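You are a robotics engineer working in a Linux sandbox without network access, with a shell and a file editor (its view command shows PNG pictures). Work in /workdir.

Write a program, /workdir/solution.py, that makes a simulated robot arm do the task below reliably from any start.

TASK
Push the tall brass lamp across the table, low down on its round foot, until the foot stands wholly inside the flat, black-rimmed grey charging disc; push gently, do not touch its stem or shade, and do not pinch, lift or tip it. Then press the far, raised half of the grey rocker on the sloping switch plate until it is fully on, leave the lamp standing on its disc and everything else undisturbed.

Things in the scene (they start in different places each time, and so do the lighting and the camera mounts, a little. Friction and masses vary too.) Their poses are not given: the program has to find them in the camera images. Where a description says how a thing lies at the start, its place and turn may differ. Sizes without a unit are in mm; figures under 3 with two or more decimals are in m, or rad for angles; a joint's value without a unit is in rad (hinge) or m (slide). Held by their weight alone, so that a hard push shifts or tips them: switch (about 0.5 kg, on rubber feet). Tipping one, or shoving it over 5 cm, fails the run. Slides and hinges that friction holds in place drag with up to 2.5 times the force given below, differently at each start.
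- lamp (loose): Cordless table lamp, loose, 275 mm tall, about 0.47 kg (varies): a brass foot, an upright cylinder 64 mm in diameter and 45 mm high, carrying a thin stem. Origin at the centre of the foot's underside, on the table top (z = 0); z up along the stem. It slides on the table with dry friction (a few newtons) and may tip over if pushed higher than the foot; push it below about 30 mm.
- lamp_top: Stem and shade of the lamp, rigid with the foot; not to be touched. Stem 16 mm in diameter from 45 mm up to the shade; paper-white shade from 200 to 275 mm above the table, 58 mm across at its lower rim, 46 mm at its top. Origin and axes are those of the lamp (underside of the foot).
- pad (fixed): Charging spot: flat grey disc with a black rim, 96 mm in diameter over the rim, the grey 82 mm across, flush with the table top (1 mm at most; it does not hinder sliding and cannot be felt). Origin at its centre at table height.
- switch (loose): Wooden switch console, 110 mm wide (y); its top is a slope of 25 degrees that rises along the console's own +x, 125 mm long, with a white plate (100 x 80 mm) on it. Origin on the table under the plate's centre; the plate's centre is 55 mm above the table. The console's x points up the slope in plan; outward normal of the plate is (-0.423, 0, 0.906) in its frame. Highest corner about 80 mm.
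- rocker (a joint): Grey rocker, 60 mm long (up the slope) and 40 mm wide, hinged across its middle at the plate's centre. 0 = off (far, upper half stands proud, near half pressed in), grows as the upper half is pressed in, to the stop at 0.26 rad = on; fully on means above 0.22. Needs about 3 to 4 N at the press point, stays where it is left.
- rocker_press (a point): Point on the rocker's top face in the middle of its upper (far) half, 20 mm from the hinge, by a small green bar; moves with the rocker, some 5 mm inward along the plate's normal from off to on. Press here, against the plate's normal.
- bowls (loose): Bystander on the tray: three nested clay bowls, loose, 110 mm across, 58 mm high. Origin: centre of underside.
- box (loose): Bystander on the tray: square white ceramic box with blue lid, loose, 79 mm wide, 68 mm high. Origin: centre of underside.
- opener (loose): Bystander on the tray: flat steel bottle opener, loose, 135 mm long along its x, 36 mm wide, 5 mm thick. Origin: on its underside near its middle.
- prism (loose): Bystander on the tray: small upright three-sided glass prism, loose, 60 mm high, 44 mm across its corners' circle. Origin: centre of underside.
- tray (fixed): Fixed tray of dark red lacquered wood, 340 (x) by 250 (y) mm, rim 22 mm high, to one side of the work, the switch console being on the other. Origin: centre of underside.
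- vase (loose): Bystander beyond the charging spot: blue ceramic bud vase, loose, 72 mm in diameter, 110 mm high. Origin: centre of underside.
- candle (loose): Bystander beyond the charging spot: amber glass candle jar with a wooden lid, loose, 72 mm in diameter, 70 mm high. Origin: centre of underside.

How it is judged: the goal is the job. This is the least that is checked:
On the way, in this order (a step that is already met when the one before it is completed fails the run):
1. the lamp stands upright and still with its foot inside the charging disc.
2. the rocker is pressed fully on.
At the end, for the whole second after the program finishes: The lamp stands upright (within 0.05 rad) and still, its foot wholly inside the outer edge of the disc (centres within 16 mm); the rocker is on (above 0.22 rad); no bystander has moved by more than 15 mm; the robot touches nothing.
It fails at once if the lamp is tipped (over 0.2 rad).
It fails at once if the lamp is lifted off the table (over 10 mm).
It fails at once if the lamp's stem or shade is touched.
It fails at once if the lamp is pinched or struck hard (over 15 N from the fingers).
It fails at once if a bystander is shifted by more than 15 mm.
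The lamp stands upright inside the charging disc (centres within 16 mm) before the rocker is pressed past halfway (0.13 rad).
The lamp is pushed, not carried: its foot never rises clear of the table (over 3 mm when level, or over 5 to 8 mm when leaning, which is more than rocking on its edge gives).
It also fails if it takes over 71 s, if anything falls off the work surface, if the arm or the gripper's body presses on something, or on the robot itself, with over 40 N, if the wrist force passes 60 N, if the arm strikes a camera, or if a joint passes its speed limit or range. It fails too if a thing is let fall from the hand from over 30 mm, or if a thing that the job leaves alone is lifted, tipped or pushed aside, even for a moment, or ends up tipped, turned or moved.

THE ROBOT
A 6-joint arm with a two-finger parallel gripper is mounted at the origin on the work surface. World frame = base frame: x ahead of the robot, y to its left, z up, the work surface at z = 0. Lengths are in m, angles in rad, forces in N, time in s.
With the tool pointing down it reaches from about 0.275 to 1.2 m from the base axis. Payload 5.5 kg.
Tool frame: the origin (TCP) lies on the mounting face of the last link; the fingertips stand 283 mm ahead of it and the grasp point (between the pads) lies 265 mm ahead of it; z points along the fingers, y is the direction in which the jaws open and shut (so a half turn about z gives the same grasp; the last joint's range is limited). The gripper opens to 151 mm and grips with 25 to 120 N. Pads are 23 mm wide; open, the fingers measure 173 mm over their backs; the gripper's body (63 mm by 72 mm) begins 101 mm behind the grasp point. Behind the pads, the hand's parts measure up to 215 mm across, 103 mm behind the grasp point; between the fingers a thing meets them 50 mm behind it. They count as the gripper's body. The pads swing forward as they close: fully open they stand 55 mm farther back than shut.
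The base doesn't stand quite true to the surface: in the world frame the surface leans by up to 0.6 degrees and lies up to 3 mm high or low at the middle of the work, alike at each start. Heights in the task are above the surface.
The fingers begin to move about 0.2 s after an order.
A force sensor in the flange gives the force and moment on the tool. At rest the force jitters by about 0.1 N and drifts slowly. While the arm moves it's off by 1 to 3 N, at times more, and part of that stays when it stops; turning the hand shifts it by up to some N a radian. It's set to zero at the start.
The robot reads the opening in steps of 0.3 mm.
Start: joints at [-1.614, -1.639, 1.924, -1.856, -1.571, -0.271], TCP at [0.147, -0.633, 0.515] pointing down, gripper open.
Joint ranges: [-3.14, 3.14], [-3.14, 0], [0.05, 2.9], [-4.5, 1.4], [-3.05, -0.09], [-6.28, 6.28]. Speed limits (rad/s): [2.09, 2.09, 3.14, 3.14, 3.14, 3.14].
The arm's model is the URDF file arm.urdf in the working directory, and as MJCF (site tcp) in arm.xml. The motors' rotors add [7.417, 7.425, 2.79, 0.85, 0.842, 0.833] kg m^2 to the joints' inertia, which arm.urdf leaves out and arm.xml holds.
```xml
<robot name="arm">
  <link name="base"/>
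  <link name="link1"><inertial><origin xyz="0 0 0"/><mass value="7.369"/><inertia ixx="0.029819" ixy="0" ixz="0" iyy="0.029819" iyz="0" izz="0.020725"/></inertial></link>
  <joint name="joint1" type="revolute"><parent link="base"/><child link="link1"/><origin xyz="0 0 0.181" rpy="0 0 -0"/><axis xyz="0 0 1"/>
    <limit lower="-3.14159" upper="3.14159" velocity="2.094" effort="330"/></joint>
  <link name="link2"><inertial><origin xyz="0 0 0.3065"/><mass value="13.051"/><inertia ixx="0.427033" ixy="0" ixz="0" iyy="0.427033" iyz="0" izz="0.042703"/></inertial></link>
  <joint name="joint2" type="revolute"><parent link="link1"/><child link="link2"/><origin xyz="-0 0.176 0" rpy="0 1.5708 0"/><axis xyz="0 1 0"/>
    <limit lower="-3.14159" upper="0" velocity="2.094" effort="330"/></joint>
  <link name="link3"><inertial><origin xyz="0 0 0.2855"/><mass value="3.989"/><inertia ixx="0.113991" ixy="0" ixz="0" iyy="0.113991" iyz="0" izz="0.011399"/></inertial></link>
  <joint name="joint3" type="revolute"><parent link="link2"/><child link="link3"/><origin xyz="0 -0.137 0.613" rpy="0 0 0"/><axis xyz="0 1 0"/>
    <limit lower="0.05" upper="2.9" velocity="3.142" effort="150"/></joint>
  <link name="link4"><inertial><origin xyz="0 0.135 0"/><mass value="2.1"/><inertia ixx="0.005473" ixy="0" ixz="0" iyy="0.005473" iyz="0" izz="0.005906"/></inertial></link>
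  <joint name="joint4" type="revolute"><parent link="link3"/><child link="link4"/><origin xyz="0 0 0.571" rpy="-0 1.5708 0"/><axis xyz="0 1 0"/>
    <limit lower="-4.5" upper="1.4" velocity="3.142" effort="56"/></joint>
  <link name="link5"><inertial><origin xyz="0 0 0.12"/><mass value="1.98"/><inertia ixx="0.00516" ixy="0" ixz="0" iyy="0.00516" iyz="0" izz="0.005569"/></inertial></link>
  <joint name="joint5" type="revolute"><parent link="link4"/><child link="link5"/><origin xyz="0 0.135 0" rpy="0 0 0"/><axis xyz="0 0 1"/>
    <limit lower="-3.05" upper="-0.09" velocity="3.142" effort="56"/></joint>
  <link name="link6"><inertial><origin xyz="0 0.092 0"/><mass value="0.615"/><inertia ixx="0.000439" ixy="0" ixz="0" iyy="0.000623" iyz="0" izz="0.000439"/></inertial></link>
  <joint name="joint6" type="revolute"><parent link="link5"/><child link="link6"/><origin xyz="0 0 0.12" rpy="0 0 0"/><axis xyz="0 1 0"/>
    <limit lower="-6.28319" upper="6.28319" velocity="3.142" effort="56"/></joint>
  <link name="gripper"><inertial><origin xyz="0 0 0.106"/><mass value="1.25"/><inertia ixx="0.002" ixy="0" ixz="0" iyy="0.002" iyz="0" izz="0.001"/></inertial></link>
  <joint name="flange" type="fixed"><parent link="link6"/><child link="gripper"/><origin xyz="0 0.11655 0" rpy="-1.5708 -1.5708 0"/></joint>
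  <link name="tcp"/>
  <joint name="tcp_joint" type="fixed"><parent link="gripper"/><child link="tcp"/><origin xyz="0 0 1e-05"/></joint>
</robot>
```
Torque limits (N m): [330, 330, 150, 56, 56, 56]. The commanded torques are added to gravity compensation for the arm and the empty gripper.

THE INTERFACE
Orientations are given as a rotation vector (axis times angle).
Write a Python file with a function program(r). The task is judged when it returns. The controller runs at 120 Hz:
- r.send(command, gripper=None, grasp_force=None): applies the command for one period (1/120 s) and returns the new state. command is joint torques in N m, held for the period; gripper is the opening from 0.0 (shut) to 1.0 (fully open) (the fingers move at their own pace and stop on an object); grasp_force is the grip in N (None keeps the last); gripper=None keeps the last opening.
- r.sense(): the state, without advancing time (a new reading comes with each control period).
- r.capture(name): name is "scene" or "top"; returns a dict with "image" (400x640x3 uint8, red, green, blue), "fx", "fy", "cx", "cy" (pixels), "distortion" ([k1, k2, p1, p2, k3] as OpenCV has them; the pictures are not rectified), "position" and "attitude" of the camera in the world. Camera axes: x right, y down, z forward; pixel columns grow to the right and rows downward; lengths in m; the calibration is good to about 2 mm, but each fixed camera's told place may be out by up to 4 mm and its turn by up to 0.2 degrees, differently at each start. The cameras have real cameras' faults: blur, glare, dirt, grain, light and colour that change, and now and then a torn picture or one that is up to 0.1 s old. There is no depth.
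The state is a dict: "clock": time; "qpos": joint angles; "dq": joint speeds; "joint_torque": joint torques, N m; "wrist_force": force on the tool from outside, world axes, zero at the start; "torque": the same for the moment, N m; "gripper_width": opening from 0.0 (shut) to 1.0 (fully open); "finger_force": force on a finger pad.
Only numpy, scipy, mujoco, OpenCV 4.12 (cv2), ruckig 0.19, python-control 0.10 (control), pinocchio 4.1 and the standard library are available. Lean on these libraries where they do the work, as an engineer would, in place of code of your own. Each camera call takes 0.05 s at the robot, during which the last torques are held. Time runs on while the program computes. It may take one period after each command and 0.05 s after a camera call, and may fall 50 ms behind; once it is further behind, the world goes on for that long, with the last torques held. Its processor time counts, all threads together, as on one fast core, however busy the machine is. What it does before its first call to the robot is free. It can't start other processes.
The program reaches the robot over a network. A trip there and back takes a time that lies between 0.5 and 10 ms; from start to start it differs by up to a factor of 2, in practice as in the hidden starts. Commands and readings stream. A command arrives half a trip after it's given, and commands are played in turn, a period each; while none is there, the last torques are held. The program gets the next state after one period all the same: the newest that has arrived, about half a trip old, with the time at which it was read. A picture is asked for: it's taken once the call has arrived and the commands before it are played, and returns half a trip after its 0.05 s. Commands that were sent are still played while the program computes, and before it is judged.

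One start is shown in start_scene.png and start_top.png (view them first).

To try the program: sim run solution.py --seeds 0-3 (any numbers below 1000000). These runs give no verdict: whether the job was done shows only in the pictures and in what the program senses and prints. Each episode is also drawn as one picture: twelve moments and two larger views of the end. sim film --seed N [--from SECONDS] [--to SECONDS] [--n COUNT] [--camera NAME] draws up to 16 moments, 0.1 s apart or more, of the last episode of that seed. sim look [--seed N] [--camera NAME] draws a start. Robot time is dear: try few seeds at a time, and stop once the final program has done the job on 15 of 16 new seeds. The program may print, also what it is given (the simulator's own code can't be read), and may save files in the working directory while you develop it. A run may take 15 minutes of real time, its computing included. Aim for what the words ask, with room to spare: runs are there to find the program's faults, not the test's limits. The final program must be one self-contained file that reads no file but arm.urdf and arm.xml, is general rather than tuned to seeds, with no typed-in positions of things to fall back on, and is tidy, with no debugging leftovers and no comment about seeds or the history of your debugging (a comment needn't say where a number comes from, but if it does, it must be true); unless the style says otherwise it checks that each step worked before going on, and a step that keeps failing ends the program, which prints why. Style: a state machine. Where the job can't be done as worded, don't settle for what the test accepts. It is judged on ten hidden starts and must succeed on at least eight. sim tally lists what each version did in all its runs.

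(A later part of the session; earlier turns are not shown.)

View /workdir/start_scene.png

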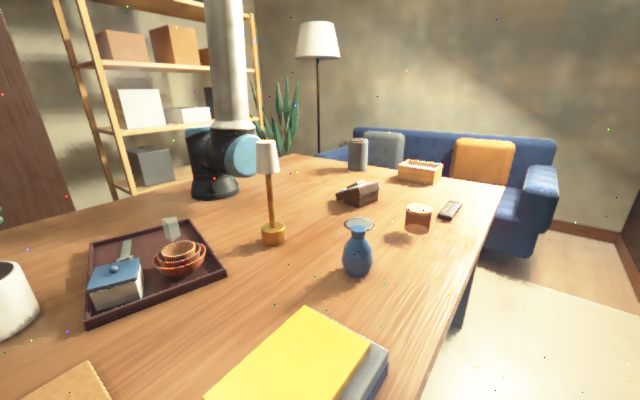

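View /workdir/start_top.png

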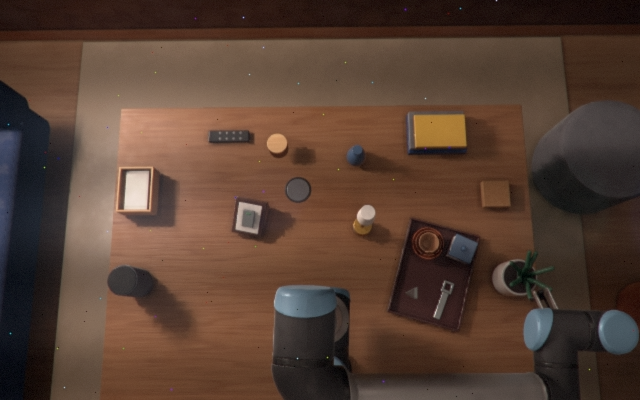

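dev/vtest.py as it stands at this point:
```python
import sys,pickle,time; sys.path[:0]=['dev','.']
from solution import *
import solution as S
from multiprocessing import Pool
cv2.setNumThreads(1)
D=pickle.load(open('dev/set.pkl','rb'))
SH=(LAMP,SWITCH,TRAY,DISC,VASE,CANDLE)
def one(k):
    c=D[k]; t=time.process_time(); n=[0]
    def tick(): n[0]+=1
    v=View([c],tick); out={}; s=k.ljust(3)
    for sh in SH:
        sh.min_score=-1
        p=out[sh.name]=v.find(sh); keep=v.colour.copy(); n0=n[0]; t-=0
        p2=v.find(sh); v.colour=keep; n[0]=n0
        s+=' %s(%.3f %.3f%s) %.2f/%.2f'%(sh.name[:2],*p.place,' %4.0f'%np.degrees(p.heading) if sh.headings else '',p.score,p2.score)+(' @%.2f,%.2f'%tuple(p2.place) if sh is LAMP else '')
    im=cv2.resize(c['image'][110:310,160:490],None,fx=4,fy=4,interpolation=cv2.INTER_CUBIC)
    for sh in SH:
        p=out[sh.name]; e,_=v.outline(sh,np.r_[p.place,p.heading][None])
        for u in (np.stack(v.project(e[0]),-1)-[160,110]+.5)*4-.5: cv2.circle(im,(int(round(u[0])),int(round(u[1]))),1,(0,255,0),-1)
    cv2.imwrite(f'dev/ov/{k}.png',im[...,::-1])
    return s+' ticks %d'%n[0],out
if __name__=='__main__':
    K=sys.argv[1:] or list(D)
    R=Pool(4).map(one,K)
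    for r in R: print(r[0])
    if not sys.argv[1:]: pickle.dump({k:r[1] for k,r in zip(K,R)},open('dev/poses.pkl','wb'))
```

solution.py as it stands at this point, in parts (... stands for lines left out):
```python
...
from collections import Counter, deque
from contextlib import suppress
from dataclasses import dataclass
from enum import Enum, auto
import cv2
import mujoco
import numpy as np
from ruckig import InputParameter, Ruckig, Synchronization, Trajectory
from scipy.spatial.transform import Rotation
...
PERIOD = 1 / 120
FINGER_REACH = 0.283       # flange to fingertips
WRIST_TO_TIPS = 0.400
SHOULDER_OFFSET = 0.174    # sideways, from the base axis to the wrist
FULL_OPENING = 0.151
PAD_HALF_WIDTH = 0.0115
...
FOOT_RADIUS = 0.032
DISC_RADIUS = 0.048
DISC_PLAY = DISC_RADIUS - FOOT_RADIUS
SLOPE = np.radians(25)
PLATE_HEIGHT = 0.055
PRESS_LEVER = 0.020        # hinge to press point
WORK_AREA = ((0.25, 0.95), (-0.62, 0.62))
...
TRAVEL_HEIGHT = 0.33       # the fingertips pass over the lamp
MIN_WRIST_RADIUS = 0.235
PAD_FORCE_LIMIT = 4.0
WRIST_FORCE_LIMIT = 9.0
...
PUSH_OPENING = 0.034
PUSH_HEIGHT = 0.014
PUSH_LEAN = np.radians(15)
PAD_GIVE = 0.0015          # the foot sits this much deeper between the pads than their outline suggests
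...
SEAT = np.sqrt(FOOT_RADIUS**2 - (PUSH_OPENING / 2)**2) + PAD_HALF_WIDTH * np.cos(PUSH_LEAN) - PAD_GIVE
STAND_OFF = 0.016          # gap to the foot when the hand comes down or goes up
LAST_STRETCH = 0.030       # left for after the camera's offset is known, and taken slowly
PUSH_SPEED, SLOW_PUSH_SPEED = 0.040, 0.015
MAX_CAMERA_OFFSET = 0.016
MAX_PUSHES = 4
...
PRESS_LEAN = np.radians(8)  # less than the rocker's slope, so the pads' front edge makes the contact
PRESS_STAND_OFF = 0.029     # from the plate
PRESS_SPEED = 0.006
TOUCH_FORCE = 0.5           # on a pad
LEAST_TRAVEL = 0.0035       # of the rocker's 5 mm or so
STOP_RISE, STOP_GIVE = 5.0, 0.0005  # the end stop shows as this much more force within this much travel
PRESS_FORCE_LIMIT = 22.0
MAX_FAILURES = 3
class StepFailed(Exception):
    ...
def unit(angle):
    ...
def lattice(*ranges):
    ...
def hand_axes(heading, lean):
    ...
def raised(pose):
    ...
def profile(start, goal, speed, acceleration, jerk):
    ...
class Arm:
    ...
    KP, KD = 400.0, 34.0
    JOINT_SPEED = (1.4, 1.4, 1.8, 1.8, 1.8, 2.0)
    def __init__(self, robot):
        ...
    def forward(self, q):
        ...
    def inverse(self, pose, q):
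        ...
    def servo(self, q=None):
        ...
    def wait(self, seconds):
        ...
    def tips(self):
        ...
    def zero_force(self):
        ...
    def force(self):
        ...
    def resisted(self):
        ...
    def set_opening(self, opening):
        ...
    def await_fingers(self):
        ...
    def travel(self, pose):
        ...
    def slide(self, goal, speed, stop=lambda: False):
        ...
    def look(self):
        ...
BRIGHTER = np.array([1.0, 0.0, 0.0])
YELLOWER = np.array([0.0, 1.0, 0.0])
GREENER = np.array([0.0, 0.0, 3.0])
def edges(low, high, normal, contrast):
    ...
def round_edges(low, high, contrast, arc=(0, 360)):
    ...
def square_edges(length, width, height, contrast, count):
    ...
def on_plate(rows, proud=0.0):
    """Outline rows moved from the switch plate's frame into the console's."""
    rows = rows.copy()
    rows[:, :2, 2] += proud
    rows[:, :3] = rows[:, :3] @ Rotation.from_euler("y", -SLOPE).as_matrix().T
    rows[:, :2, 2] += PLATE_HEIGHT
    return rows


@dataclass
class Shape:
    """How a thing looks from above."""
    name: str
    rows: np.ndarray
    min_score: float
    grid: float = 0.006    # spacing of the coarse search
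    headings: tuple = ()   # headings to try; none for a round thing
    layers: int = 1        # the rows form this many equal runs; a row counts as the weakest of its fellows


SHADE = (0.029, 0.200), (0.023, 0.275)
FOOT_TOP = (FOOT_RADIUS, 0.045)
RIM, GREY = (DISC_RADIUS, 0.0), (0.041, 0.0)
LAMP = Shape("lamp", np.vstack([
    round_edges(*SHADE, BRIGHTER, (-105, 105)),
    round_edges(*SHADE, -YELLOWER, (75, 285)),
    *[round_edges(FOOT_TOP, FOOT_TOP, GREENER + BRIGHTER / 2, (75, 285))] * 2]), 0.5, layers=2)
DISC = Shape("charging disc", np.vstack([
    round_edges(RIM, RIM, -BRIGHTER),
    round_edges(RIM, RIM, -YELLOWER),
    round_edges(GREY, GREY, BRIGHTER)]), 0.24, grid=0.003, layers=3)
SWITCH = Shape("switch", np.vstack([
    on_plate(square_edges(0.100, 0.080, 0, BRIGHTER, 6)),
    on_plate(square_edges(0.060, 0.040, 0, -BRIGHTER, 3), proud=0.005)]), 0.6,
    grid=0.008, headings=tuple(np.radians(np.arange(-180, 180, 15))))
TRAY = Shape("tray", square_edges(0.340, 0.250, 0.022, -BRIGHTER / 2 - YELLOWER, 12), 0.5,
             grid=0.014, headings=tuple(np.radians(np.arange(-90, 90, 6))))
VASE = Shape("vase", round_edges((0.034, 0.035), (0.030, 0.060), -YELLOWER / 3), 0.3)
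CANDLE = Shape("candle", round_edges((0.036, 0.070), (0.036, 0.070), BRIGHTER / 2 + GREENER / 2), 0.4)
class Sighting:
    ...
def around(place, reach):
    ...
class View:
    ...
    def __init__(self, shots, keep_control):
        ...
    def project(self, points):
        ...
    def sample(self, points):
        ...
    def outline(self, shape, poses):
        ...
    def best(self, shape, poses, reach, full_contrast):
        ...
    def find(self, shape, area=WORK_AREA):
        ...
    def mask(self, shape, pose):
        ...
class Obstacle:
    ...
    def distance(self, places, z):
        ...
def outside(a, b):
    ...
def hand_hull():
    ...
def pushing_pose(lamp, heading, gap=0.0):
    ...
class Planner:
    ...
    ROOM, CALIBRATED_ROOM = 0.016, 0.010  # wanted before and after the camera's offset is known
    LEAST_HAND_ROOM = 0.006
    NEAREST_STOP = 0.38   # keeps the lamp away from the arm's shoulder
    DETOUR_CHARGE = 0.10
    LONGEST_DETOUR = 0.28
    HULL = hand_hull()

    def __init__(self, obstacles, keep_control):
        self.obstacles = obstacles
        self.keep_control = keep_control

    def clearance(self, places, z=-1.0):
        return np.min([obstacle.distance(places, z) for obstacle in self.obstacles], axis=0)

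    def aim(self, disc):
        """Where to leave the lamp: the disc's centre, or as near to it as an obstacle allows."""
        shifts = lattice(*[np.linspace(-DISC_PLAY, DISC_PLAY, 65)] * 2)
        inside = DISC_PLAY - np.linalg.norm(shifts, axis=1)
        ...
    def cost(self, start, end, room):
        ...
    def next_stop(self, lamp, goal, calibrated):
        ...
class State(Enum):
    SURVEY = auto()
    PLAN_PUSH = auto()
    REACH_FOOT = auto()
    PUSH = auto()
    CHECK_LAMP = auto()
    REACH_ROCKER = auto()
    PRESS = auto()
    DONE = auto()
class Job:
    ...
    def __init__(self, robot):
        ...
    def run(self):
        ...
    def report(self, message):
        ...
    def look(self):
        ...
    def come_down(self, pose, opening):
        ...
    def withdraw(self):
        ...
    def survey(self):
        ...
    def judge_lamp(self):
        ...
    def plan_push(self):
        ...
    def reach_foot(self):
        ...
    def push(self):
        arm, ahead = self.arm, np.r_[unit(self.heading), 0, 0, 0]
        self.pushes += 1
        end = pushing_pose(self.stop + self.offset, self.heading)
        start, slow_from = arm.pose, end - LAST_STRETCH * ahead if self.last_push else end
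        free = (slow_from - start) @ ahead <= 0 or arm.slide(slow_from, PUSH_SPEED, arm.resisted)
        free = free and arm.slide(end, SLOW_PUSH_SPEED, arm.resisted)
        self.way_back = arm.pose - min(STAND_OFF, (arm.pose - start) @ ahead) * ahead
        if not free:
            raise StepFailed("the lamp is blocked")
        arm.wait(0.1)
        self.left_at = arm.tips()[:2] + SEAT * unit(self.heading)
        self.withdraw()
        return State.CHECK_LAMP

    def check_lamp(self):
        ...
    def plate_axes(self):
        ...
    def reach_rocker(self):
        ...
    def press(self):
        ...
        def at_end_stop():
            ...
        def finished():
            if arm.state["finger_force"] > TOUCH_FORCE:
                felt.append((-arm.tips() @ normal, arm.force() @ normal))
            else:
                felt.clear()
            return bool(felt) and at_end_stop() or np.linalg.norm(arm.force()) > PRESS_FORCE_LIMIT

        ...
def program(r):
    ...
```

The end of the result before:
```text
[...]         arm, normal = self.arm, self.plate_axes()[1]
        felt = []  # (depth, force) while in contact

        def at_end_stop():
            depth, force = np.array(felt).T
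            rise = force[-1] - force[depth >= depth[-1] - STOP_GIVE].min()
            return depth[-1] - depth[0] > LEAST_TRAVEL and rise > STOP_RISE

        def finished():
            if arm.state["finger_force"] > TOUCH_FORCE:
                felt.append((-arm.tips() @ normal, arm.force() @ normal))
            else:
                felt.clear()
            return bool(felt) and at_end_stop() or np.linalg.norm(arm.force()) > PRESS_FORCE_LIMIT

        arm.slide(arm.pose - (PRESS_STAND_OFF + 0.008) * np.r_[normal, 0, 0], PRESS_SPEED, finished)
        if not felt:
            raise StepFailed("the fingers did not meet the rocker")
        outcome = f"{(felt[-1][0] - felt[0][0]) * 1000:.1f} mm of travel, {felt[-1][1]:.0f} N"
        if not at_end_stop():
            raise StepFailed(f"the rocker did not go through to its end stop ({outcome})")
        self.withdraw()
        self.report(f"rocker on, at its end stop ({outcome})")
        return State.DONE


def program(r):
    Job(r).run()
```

```bash
cd /workdir; python - <<'E'
s=open('solution.py').read()
def rep(a,b):
    global s
    assert s.count(a)==1,a
    s=s.replace(a,b)
rep("grid=0.008, headings=tuple(np.radians(np.arange(-180, 180, 15))))","grid=0.008, headings=tuple(np.radians(np.arange(-75, 76, 10))))  # its raised half is the far one")
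rep("# the rows form this many equal runs; a row counts as the weakest of its fellows","# the rows split into this many equal lists, which must agree point by point")
rep('''    def clearance(self, places, z=-1.0):
''','''    def clearance(self, places, z=-np.inf):
        """Distance to the nearest obstacle; without heights, as seen in plan."""
''')
rep('''        start, slow_from = arm.pose, end - LAST_STRETCH * ahead if self.last_push else end
''','''        slow_from = end - LAST_STRETCH * ahead if self.last_push else end
''')
rep('''        end = pushing_pose(self.stop + self.offset, self.heading)
''','''        start, end = arm.pose, pushing_pose(self.stop + self.offset, self.heading)
''')
rep('''            if arm.state["finger_force"] > TOUCH_FORCE:
                felt.append((-arm.tips() @ normal, arm.force() @ normal))
            else:
                felt.clear()
            return bool(felt) and at_end_stop() or np.linalg.norm(arm.force()) > PRESS_FORCE_LIMIT
''','''            if arm.state["finger_force"] > TOUCH_FORCE:
                felt.append((-arm.tips() @ normal, arm.force() @ normal))
            else:
                felt.clear()
            return (bool(felt) and at_end_stop()) or np.linalg.norm(arm.force()) > PRESS_FORCE_LIMIT
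''')
open('solution.py','w').write(s)
E
cp dev/poses.pkl dev/poses0.pkl; OMP_NUM_THREADS=1 python dev/vtest.py > dev/v.txt; python - <<'E'
import sys,pickle; sys.path.insert(0,'.')
from solution import *
A,B=[pickle.load(open(f'dev/{n}.pkl','rb')) for n in ('poses0','poses')]
print('switch change mm',max(np.linalg.norm(A[k]['switch'].place-B[k]['switch'].place) for k in A)*1e3,'deg',np.degrees(max(abs(A[k]['switch'].heading-B[k]['switch'].heading) for k in A)))
print({n:round(float(min(B[k][n].score for k in B if k!='58')),2) for n in B['4']})
E
python dev/ptest.py | grep -c FAIL; sim run solution.py --seeds 1000-1007
```

```text
switch change mm 0.5656854249492542 deg 0.9166666666666659
{'lamp': 0.67, 'switch': 0.86, 'tray': 0.76, 'charging disc': 0.36, 'vase': 0.53, 'candle': 0.89}
0
seed 1000: ran (44.17 s)
  peaks (forces smoothed over 0.04 s; joint_speed as a share of its limit): {'wrist_N': 12.29, 'joint_speed': 0.67}
  printed:
      3.3 s  lamp at [0.504 0.126], disc at [ 0.65  -0.059], switch at [0.52  0.415]
      3.3 s  lamp 236.3 mm from the disc's centre
     19.5 s  lamp 32.3 mm from the disc's centre
     31.9 s  lamp 2.1 mm from the disc's centre
     42.6 s  rocker on, at its end stop (6.6 mm of travel, 13 N)
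seed 1001: ran (40.61 s)
  peaks (forces smoothed over 0.04 s; joint_speed as a share of its limit): {'wrist_N': 9.52, 'joint_speed': 0.67}
  printed:
      3.3 s  lamp at [ 0.494 -0.006], disc at [ 0.624 -0.062], switch at [0.467 0.333]
      3.3 s  lamp 141.6 mm from the disc's centre
     16.6 s  lamp 29.8 mm from the disc's centre
     28.6 s  lamp 0.2 mm from the disc's centre
     39.0 s  rocker on, at its end stop (6.6 mm of travel, 10 N)
seed 1002: ran (42.19 s, 0.8 s of it while the program computed)
  peaks (forces smoothed over 0.04 s; joint_speed as a share of its limit): {'wrist_N': 9.97, 'joint_speed': 0.67}
  printed:
      4.1 s  lamp at [ 0.47  -0.047], disc at [0.64  0.008], switch at [0.402 0.374]
      4.1 s  lamp 178.5 mm from the disc's centre
     17.9 s  lamp 30.2 mm from the disc's centre
     29.8 s  lamp 1.8 mm from the disc's centre
     40.6 s  rocker on, at its end stop (6.1 mm of travel, 11 N)
seed 1003: ran (41.38 s)
  peaks (forces smoothed over 0.04 s; joint_speed as a share of its limit): {'wrist_N': 9.21, 'joint_speed': 0.67}
  printed:
      3.3 s  lamp at [ 0.573 -0.096], disc at [0.662 0.047], switch at [0.462 0.327]
      3.3 s  lamp 168.5 mm from the disc's centre
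     17.2 s  lamp 27.9 mm from the disc's centre
     29.0 s  lamp 1.2 mm from the disc's centre
     39.8 s  rocker on, at its end stop (6.3 mm of travel, 9 N)
seed 1004: stopped at 3.40 s: the force at the wrist passed 60 N (3.4 s, 0.05 s of it while the program computed)
  peaks (forces smoothed over 0.04 s; joint_speed as a share of its limit): {'wrist_N': 62.58, 'joint_speed': 0.07}
seed 1005: ran (40.73 s)
  peaks (forces smoothed over 0.04 s; joint_speed as a share of its limit): {'wrist_N': 12.07, 'joint_speed': 0.67}
  printed:
      3.3 s  lamp at [0.535 0.039], disc at [0.656 0.093], switch at [0.559 0.356]
      3.3 s  lamp 133.0 mm from the disc's centre
     16.3 s  lamp 36.8 mm from the disc's centre
     28.6 s  lamp 1.6 mm from the disc's centre
     39.1 s  rocker on, at its end stop (6.3 mm of travel, 13 N)
seed 1006: ran (42.83 s, 0.05 s of it while the program computed)
  peaks (forces smoothed over 0.04 s; joint_speed as a share of its limit): {'wrist_N': 12.11, 'joint_speed': 0.67}
  printed:
      3.4 s  lamp at [ 0.42  -0.028], disc at [ 0.659 -0.033], switch at [0.535 0.34 ]
      3.4 s  lamp 238.6 mm from the disc's centre
     18.7 s  lamp 33.5 mm from the disc's centre
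     30.7 s  lamp 1.6 mm from the disc's centre
     41.2 s  rocker on, at its end stop (6.4 mm of travel, 12 N)
seed 1007: ran (44.72 s, 0.15 s of it while the program computed)
  peaks (forces smoothed over 0.04 s; joint_speed as a share of its limit): {'wrist_N': 10.77, 'joint_speed': 0.67}
  printed:
      3.5 s  lamp at [0.397 0.15 ], disc at [0.646 0.077], switch at [ 0.525 -0.292]
      3.5 s  lamp 260.2 mm from the disc's centre
     19.0 s  lamp 118.4 mm from the disc's centre
     34.2 s  lamp 0.8 mm from the disc's centre
     43.1 s  rocker on, at its end stop (6.0 mm of travel, 10 N)
seed 1000 drawn, picture: /workdir/pics/film_27_1000.png
seed 1001 drawn, picture: /workdir/pics/film_27_1001.png
seed 1002 drawn, picture: /workdir/pics/film_27_1002.png
seed 1003 drawn, picture: /workdir/pics/film_27_1003.png
seed 1004 drawn, picture: /workdir/pics/film_27_1004.png
seed 1005 drawn, picture: /workdir/pics/film_27_1005.png
seed 1006 drawn, picture: /workdir/pics/film_27_1006.png
seed 1007 drawn, picture: /workdir/pics/film_27_1007.png
8 run
```

View /workdir/pics/film_27_1004.png

```bash
cd /workdir; python - <<'E'
import sys,pickle,glob; sys.path[:0]=['.','dev']
from solution import *
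for f in sorted(glob.glob('runs/*')+glob.glob('old/*')):
    L=pickle.load(open(f,'rb'))['log']; m=L[:,0]<3.7; dt=np.diff(L[m,0])
    print(f[-9:],'max joint err mrad',(np.abs(L[m,1:7]-L[m,7:13]).max(0)*1e3).round(2),'F',np.abs(L[m,13:16]).max().round(1),'first t',L[0,0].round(4),'gaps',np.round(dt[dt>.01]*1e3))
E
```

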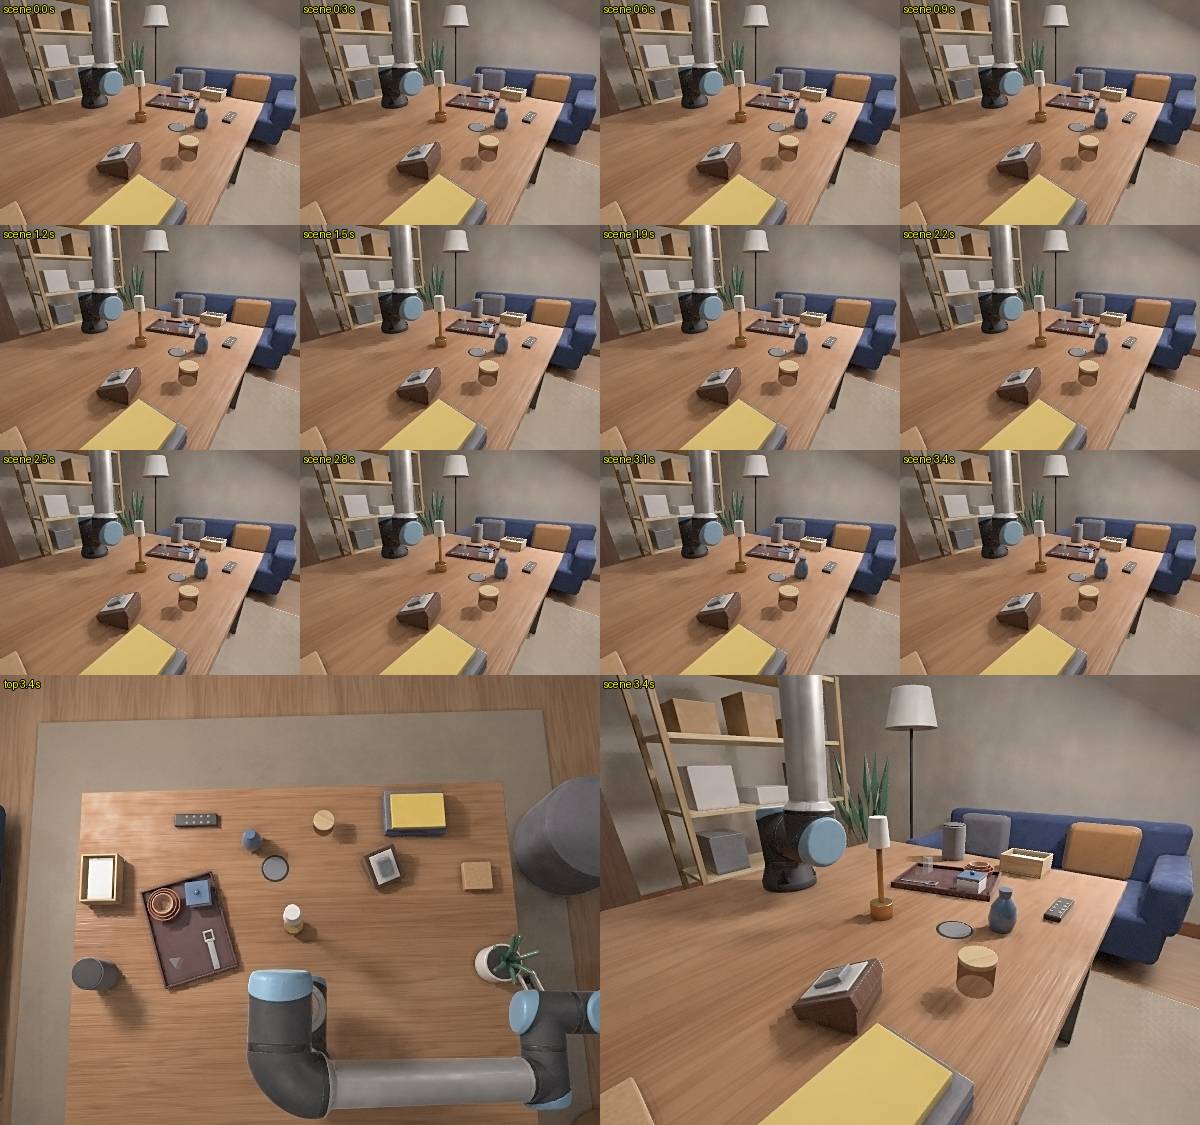

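```text
08485.pkl max joint err mrad [0.12 0.31 0.23 0.24 0.25 0.15] F 1.8 first t 0.0083 gaps [58. 67. 58. 58. 58.]
28385.pkl max joint err mrad [0.29 0.38 0.38 0.23 0.31 0.24] F 1.3 first t 0.0083 gaps [58. 67. 58. 67. 58. 58. 58. 58. 58. 58. 58. 58. 58. 58.]
75677.pkl max joint err mrad [0.19 0.23 0.39 0.33 0.26 0.36] F 1.0 first t 0.0083 gaps [58. 67. 58. 67. 58. 58. 58. 58. 58. 58. 58. 58. 58. 58. 58. 58. 58.]
82159.pkl max joint err mrad [0.2  0.16 0.19 0.18 0.09 0.14] F 1.0 first t 0.0083 gaps [58. 67. 58. 67. 58.]
75728.pkl max joint err mrad [0.31 0.4  0.32 0.19 0.24 0.25] F 1.0 first t 0.0083 gaps [58. 67. 58. 58. 67. 58. 58. 58. 58.]
54992.pkl max joint err mrad [0.24 0.23 0.11 0.14 0.21 0.18] F 1.4 first t 0.0083 gaps [58. 67. 58. 67. 58.]
30374.pkl max joint err mrad [0.16 0.21 0.18 0.13 0.12 0.1 ] F 1.1 first t 0.0083 gaps [58. 67. 58. 67. 58.]
32043.pkl max joint err mrad [0.36 0.2  0.32 0.16 0.13 0.23] F 1.4 first t 0.0083 gaps [58. 67. 58. 58. 67.]
63941.pkl max joint err mrad [0.18 0.2  0.07 0.18 0.45 0.15] F 1.9 first t 0.0083 gaps [58. 67. 58. 58. 67.]
18408.pkl max joint err mrad [0.2  0.16 0.19 0.18 0.09 0.14] F 1.0 first t 0.0083 gaps [58. 67. 58. 67. 58.]
06183.pkl max joint err mrad [0.29 0.26 0.18 0.2  0.21 0.37] F 1.4 first t 0.0083 gaps [58. 67. 58. 58. 67.]
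49494.pkl max joint err mrad [0.1  0.23 0.12 0.24 0.14 0.14] F 1.3 first t 0.0083 gaps [58. 67. 58. 67. 58.]
19925.pkl max joint err mrad [0.16 0.31 0.32 0.25 0.2  0.19] F 1.2 first t 0.0083 gaps [58. 67. 58. 58. 67.]
09386.pkl max joint err mrad [0.17 0.17 0.13 0.14 0.27 0.34] F 1.2 first t 0.0083 gaps [58. 67. 58. 67. 58.]
```

```bash
cd /workdir; sim film --seed 1004 --from 3.0 --to 3.4 --n 4 --camera top; cat solution.py > dev/early.py; cat >> dev/early.py <<'E'


class _Stop(Exception): pass
class _Rec:
    def __init__(s,r): s.r=r; s.f=open('/workdir/dev/early.txt','w')
    def sense(s): return s.r.sense()
    def capture(s,n): return s.r.capture(n)
    def send(s,t,gripper=None):
        a=s.job.arm; st=a.state
        s.f.write(' '.join('%.5f'%x for x in np.r_[st['clock'],a.q,st['qpos'],st['dq'],t,st['wrist_force'],st['gripper_width'],st['finger_force'],-1 if gripper is None else gripper])+'\n'); s.f.flush()
        if st['clock']>4.6: raise _Stop
        return s.r.send(t,gripper=gripper)
def program(r):
    rec=_Rec(r); rec.job=Job(rec)
    try: rec.job.run()
    except _Stop: r.send(np.zeros(6))
E
sim run dev/early.py --seeds 1004; python - <<'E'
import numpy as np
np.set_printoptions(linewidth=220,precision=2,suppress=True)
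L=np.loadtxt('/workdir/dev/early.txt'); print(len(L),L[np.flatnonzero(np.diff(L[:,0])>.01),0])
k=np.argmax(L[:,-1]>=0) or len(L)-30
for l in L[k-12:k+30]: print('%.3f'%l[0],'err',(l[1:7]-l[7:13])*1e3,'dq',l[13:19],'tau',l[19:25],'F',l[25:28],l[28:])
E
```

```text
picture: /workdir/pics/part_1_1004.png
seed 1004: stopped at 3.36 s: the force at the wrist passed 60 N (3.36 s)
  peaks (forces smoothed over 0.04 s; joint_speed as a share of its limit): {'wrist_N': 61.08, 'joint_speed': 0.07}
seed 1004 drawn, picture: /workdir/pics/film_28_1004.png
1 run
365 [0.05 0.17 0.29 0.42 0.53]
3.008 err [-0.06  0.5   0.36  0.19  0.   -0.01] dq [-0.03  0.05  0.02  0.   -0.01 -0.  ] tau [ 10.59 -23.04  -5.11  -0.46   0.54   0.01] F [-0.03 -4.51 39.26] [ 1.  0. -1.]
3.017 err [-0.09  0.09 -0.33 -0.17 -0.02 -0.01] dq [ 0.02 -0.14 -0.25 -0.11  0.    0.  ] tau [-9.71 83.21 59.49  8.3  -0.14 -0.02] F [ 7.3  10.23  6.82] [ 1.  0. -1.]
3.025 err [ 0.03 -0.43 -0.43 -0.2   0.   -0.01] dq [ 0.03 -0.07 -0.05 -0.02  0.01 -0.  ] tau [-11.59  33.02  12.84   1.54  -0.57   0.04] F [  1.74   6.58 -39.19] [ 1.  0. -1.]
3.033 err [ 0.07 -0.08  0.27  0.17  0.01 -0.01] dq [-0.01  0.14  0.25  0.11  0.   -0.  ] tau [  8.14 -83.14 -60.44  -8.46   0.09   0.02] F [ -6.69  -8.78 -11.28] [ 1.  0. -1.]
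3.042 err [-0.05  0.5   0.47  0.25 -0.01 -0.01] dq [-0.03  0.09  0.08  0.03 -0.01  0.  ] tau [ 13.81 -44.61 -20.9   -2.62   0.62  -0.03] F [-2.07 -7.01 40.5 ] [ 1.  0. -1.]
3.050 err [-0.12  0.19 -0.24 -0.13 -0.03  0.  ] dq [ 0.01 -0.13 -0.25 -0.12  0.   -0.  ] tau [-7.27 79.9  60.22  8.5  -0.13  0.02] F [ 7.66  8.98 17.62] [ 1.  0. -1.]
3.058 err [ 0.   -0.44 -0.53 -0.25 -0.03  0.  ] dq [ 0.03 -0.11 -0.12 -0.04  0.01  0.  ] tau [-15.41  57.32  29.2    3.73  -0.64  -0.03] F [  4.18   9.12 -38.85] [ 1.  0. -1.]
3.067 err [ 0.07 -0.19  0.17  0.11  0.   -0.01] dq [-0.01  0.13  0.25  0.11  0.    0.  ] tau [  5.59 -76.27 -59.09  -8.35   0.01  -0.02] F [ -6.9   -9.2  -22.16] [ 1.  0. -1.]
3.075 err [-0.04  0.49  0.55  0.29 -0.02  0.  ] dq [-0.04  0.13  0.15  0.06 -0.01 -0.  ] tau [ 17.18 -68.58 -37.22  -4.99   0.69   0.02] F [ -4.28 -10.58  38.58] [ 1.  0. -1.]
3.083 err [-0.15  0.33 -0.12 -0.07 -0.05  0.  ] dq [-0.   -0.12 -0.24 -0.11 -0.    0.  ] tau [-2.55 71.21 56.94  8.08  0.03 -0.06] F [ 6.79  7.21 28.39] [ 1.  0. -1.]
3.092 err [-0.04 -0.41 -0.6  -0.29 -0.04  0.  ] dq [ 0.04 -0.15 -0.19 -0.08  0.01  0.  ] tau [-18.68  80.22  46.24   6.19  -0.68  -0.01] F [  5.44  11.76 -35.17] [ 1.  0. -1.]
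3.100 err [ 0.08 -0.34  0.05  0.06  0.    0.01] dq [ 0.01  0.1   0.22  0.1   0.01 -0.  ] tau [  0.08 -64.06 -52.85  -7.57  -0.24   0.  ] F [ -6.25  -6.58 -33.26] [ 1.  0. -1.]
3.108 err [-0.04  0.43  0.63  0.36  0.    0.01] dq [-0.04  0.16  0.22  0.09 -0.01 -0.  ] tau [ 18.47 -88.73 -54.17  -7.23   0.6    0.07] F [ -5.66 -13.    33.94] [ 1.  0. -1.]
3.117 err [-0.18  0.45  0.01  0.03 -0.04  0.02] dq [-0.01 -0.09 -0.2  -0.1  -0.01 -0.  ] tau [ 0.95 55.7  48.18  7.01  0.4   0.03] F [ 6.5   4.95 40.14] [ 1.  0. -1.]
3.125 err [-0.09 -0.35 -0.67 -0.3  -0.03  0.02] dq [ 0.04 -0.18 -0.25 -0.11  0.01  0.  ] tau [-19.7   99.44  61.46   8.39  -0.6    0.  ] F [  8.31  15.05 -28.79] [ 1.  0. -1.]
3.133 err [ 0.07 -0.48 -0.14  0.    0.02  0.02] dq [0.01 0.07 0.18 0.09 0.01 0.  ] tau [ -3.78 -45.99 -42.96  -6.24  -0.4   -0.01] F [ -4.5   -2.78 -44.19] [ 1.  0. -1.]
3.142 err [0.   0.3  0.64 0.38 0.02 0.03] dq [-0.04  0.2   0.28  0.12 -0.01  0.  ] tau [  19.51 -110.77  -69.94   -9.49    0.57   -0.06] F [ -7.82 -15.14  24.91] [ 1.  0. -1.]
3.150 err [-0.16  0.52  0.18  0.11 -0.03  0.02] dq [-0.02 -0.04 -0.15 -0.08 -0.01 -0.  ] tau [ 6.   32.   35.2   5.28  0.52  0.02] F [ 4.27  2.01 48.71] [ 1.  0. -1.]
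3.158 err [-0.09 -0.29 -0.67 -0.32 -0.04  0.03] dq [ 0.04 -0.21 -0.31 -0.14  0.01  0.  ] tau [-19.08 117.72  76.91  10.48  -0.55   0.01] F [  9.46  15.95 -20.52] [ 1.  0. -1.]
3.167 err [ 0.08 -0.61 -0.28 -0.1   0.01  0.03] dq [0.02 0.02 0.12 0.06 0.01 0.  ] tau [ -8.2  -19.28 -27.02  -4.17  -0.62  -0.01] F [ -3.47  -0.1  -53.41] [ 1.  0. -1.]
3.175 err [0.07 0.2  0.68 0.37 0.03 0.03] dq [-0.04  0.22  0.34  0.15 -0.01  0.  ] tau [  18.87 -126.3   -83.37  -11.47    0.47   -0.01] F [ -8.4  -17.78  13.52] [ 1.  0. -1.]
3.183 err [-0.12  0.64  0.41  0.2  -0.03  0.03] dq [-0.03  0.01 -0.08 -0.05 -0.02  0.  ] tau [11.34  4.94 18.4   3.    0.69 -0.02] F [ 2.47 -3.26 56.82] [ 1.  0. -1.]
3.192 err [-0.1  -0.14 -0.58 -0.32 -0.05  0.03] dq [ 0.03 -0.23 -0.37 -0.16  0.   -0.  ] tau [-18.32 131.19  89.42  12.29  -0.36   0.04] F [11.12 15.47 -7.33] [ 1.  0. -1.]
3.200 err [ 0.1  -0.68 -0.41 -0.2  -0.01  0.05] dq [ 0.03 -0.04  0.04  0.03  0.02 -0.  ] tau [-13.01  12.01  -7.62  -1.48  -0.7    0.05] F [ -0.52   4.42 -60.5 ] [ 1.  0. -1.]
3.208 err [0.12 0.08 0.65 0.34 0.02 0.05] dq [-0.03  0.23  0.38  0.17 -0.    0.  ] tau [  17.96 -133.96  -93.28  -12.95    0.35   -0.01] F [-10.56 -18.05   0.77] [ 1.  0. -1.]
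3.217 err [-0.08  0.75  0.63  0.29 -0.03  0.04] dq [-0.04  0.06  0.01 -0.01 -0.02  0.  ] tau [ 16.13 -27.01  -3.11   0.04   0.86  -0.08] F [-0.16 -7.09 61.99] [ 1.  0. -1.]
3.225 err [-0.13  0.06 -0.49 -0.29 -0.07  0.04] dq [ 0.03 -0.23 -0.4  -0.18  0.01  0.  ] tau [-16.34 136.09  96.82  13.45  -0.4   -0.01] F [11.69 16.43  6.9 ] [ 1.  0. -1.]
3.233 err [ 0.08 -0.71 -0.59 -0.3  -0.03  0.04] dq [ 0.04 -0.1  -0.06 -0.02  0.02 -0.  ] tau [-18.72  45.86  15.6    1.78  -0.92   0.08] F [  2.13   9.37 -63.96] [ 1.  0. -1.]
3.242 err [ 0.14 -0.09  0.56  0.29  0.    0.05] dq [-0.02  0.23  0.41  0.18 -0.   -0.  ] tau [  14.17 -135.73  -98.08  -13.71    0.18    0.04] F [-11.7  -16.03 -15.36] [ 1.  0. -1.]
3.250 err [-0.06  0.78  0.81  0.38 -0.05  0.05] dq [-0.05  0.13  0.11  0.04 -0.02  0.  ] tau [ 20.6  -64.99 -27.87  -3.56   0.85   0.01] F [ -3.3  -12.25  64.73] [ 1.  0. -1.]
3.258 err [-0.17  0.24 -0.35 -0.23 -0.08  0.05] dq [ 0.02 -0.22 -0.41 -0.18 -0.    0.  ] tau [-12.31 132.89  98.77  13.82  -0.17   0.01] F [11.88 15.22 23.51] [ 1.  0. -1.]
3.267 err [ 0.03 -0.74 -0.76 -0.39 -0.06  0.04] dq [ 0.06 -0.16 -0.16 -0.07  0.02 -0.  ] tau [-24.62  83.1   41.37   5.41  -0.99   0.02] F [  5.39  14.24 -64.58] [ 1.  0. -1.]
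3.275 err [ 0.17 -0.31  0.38  0.21  0.    0.03] dq [-0.01  0.21  0.41  0.18  0.    0.  ] tau [   9.78 -127.73  -97.48  -13.7     0.03   -0.02] F [-10.97 -14.06 -33.7 ] [ 1.  0. -1.]
3.283 err [-0.02  0.77  0.93  0.48  0.    0.03] dq [-0.06  0.2   0.22  0.09 -0.02  0.  ] tau [  26.56 -102.8   -55.08   -7.22    1.07   -0.02] F [ -6.06 -16.08  62.76] [ 1.  0. -1.]
3.292 err [-0.17  0.46 -0.2  -0.13 -0.05  0.02] dq [ 0.   -0.2  -0.39 -0.18 -0.   -0.  ] tau [ -6.13 120.77  94.14  13.4    0.1    0.03] F [11.79 13.33 42.49] [ 1.  0. -1.]
3.300 err [ 0.03 -0.69 -0.92 -0.46 -0.03  0.01] dq [ 0.06 -0.23 -0.27 -0.11  0.02 -0.  ] tau [-27.67 121.52  68.66   9.14  -1.06   0.02] F [  7.89  18.64 -60.31] [ 1.  0. -1.]
3.308 err [ 0.22 -0.5   0.16  0.12  0.04  0.01] dq [0.   0.18 0.37 0.17 0.01 0.  ] tau [   4.27 -109.98  -89.63  -12.76   -0.22   -0.  ] F [-10.65 -10.81 -51.92] [ 1.  0. -1.]
3.317 err [0.04 0.72 1.03 0.53 0.04 0.  ] dq [-0.06  0.26  0.33  0.14 -0.02  0.  ] tau [  29.44 -139.34  -82.68  -11.09    1.08   -0.05] F [ -9.5  -19.97  55.69] [ 1.  0. -1.]
3.325 err [-0.17  0.66  0.03 -0.02 -0.02 -0.01] dq [-0.01 -0.15 -0.35 -0.16 -0.01  0.  ] tau [-0.08 97.52 83.28 11.93  0.46 -0.06] F [ 9.76  9.2  59.26] [ 1.  0. -1.]
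3.333 err [-0.04 -0.61 -0.99 -0.53 -0.02 -0.02] dq [ 0.06 -0.29 -0.39 -0.17  0.02  0.  ] tau [-30.57 157.11  96.25  12.96  -1.01  -0.01] F [ 10.83  22.81 -51.74] [ 1.  0. -1.]
3.342 err [ 0.2  -0.72 -0.07 -0.02  0.06 -0.02] dq [0.02 0.12 0.31 0.15 0.01 0.  ] tau [ -3.13 -80.97 -73.66 -10.67  -0.51  -0.06] F [ -9.01  -5.95 -68.66] [ 1.  0. -1.]
3.350 err [ 0.06  0.58  1.13  0.58  0.07 -0.02] dq [-0.06  0.31  0.44  0.19 -0.02 -0.  ] tau [  31.5  -173.11 -108.13  -14.77    1.03   -0.  ] F [-13.05 -23.57  43.66] [ 1.  0. -1.]
```

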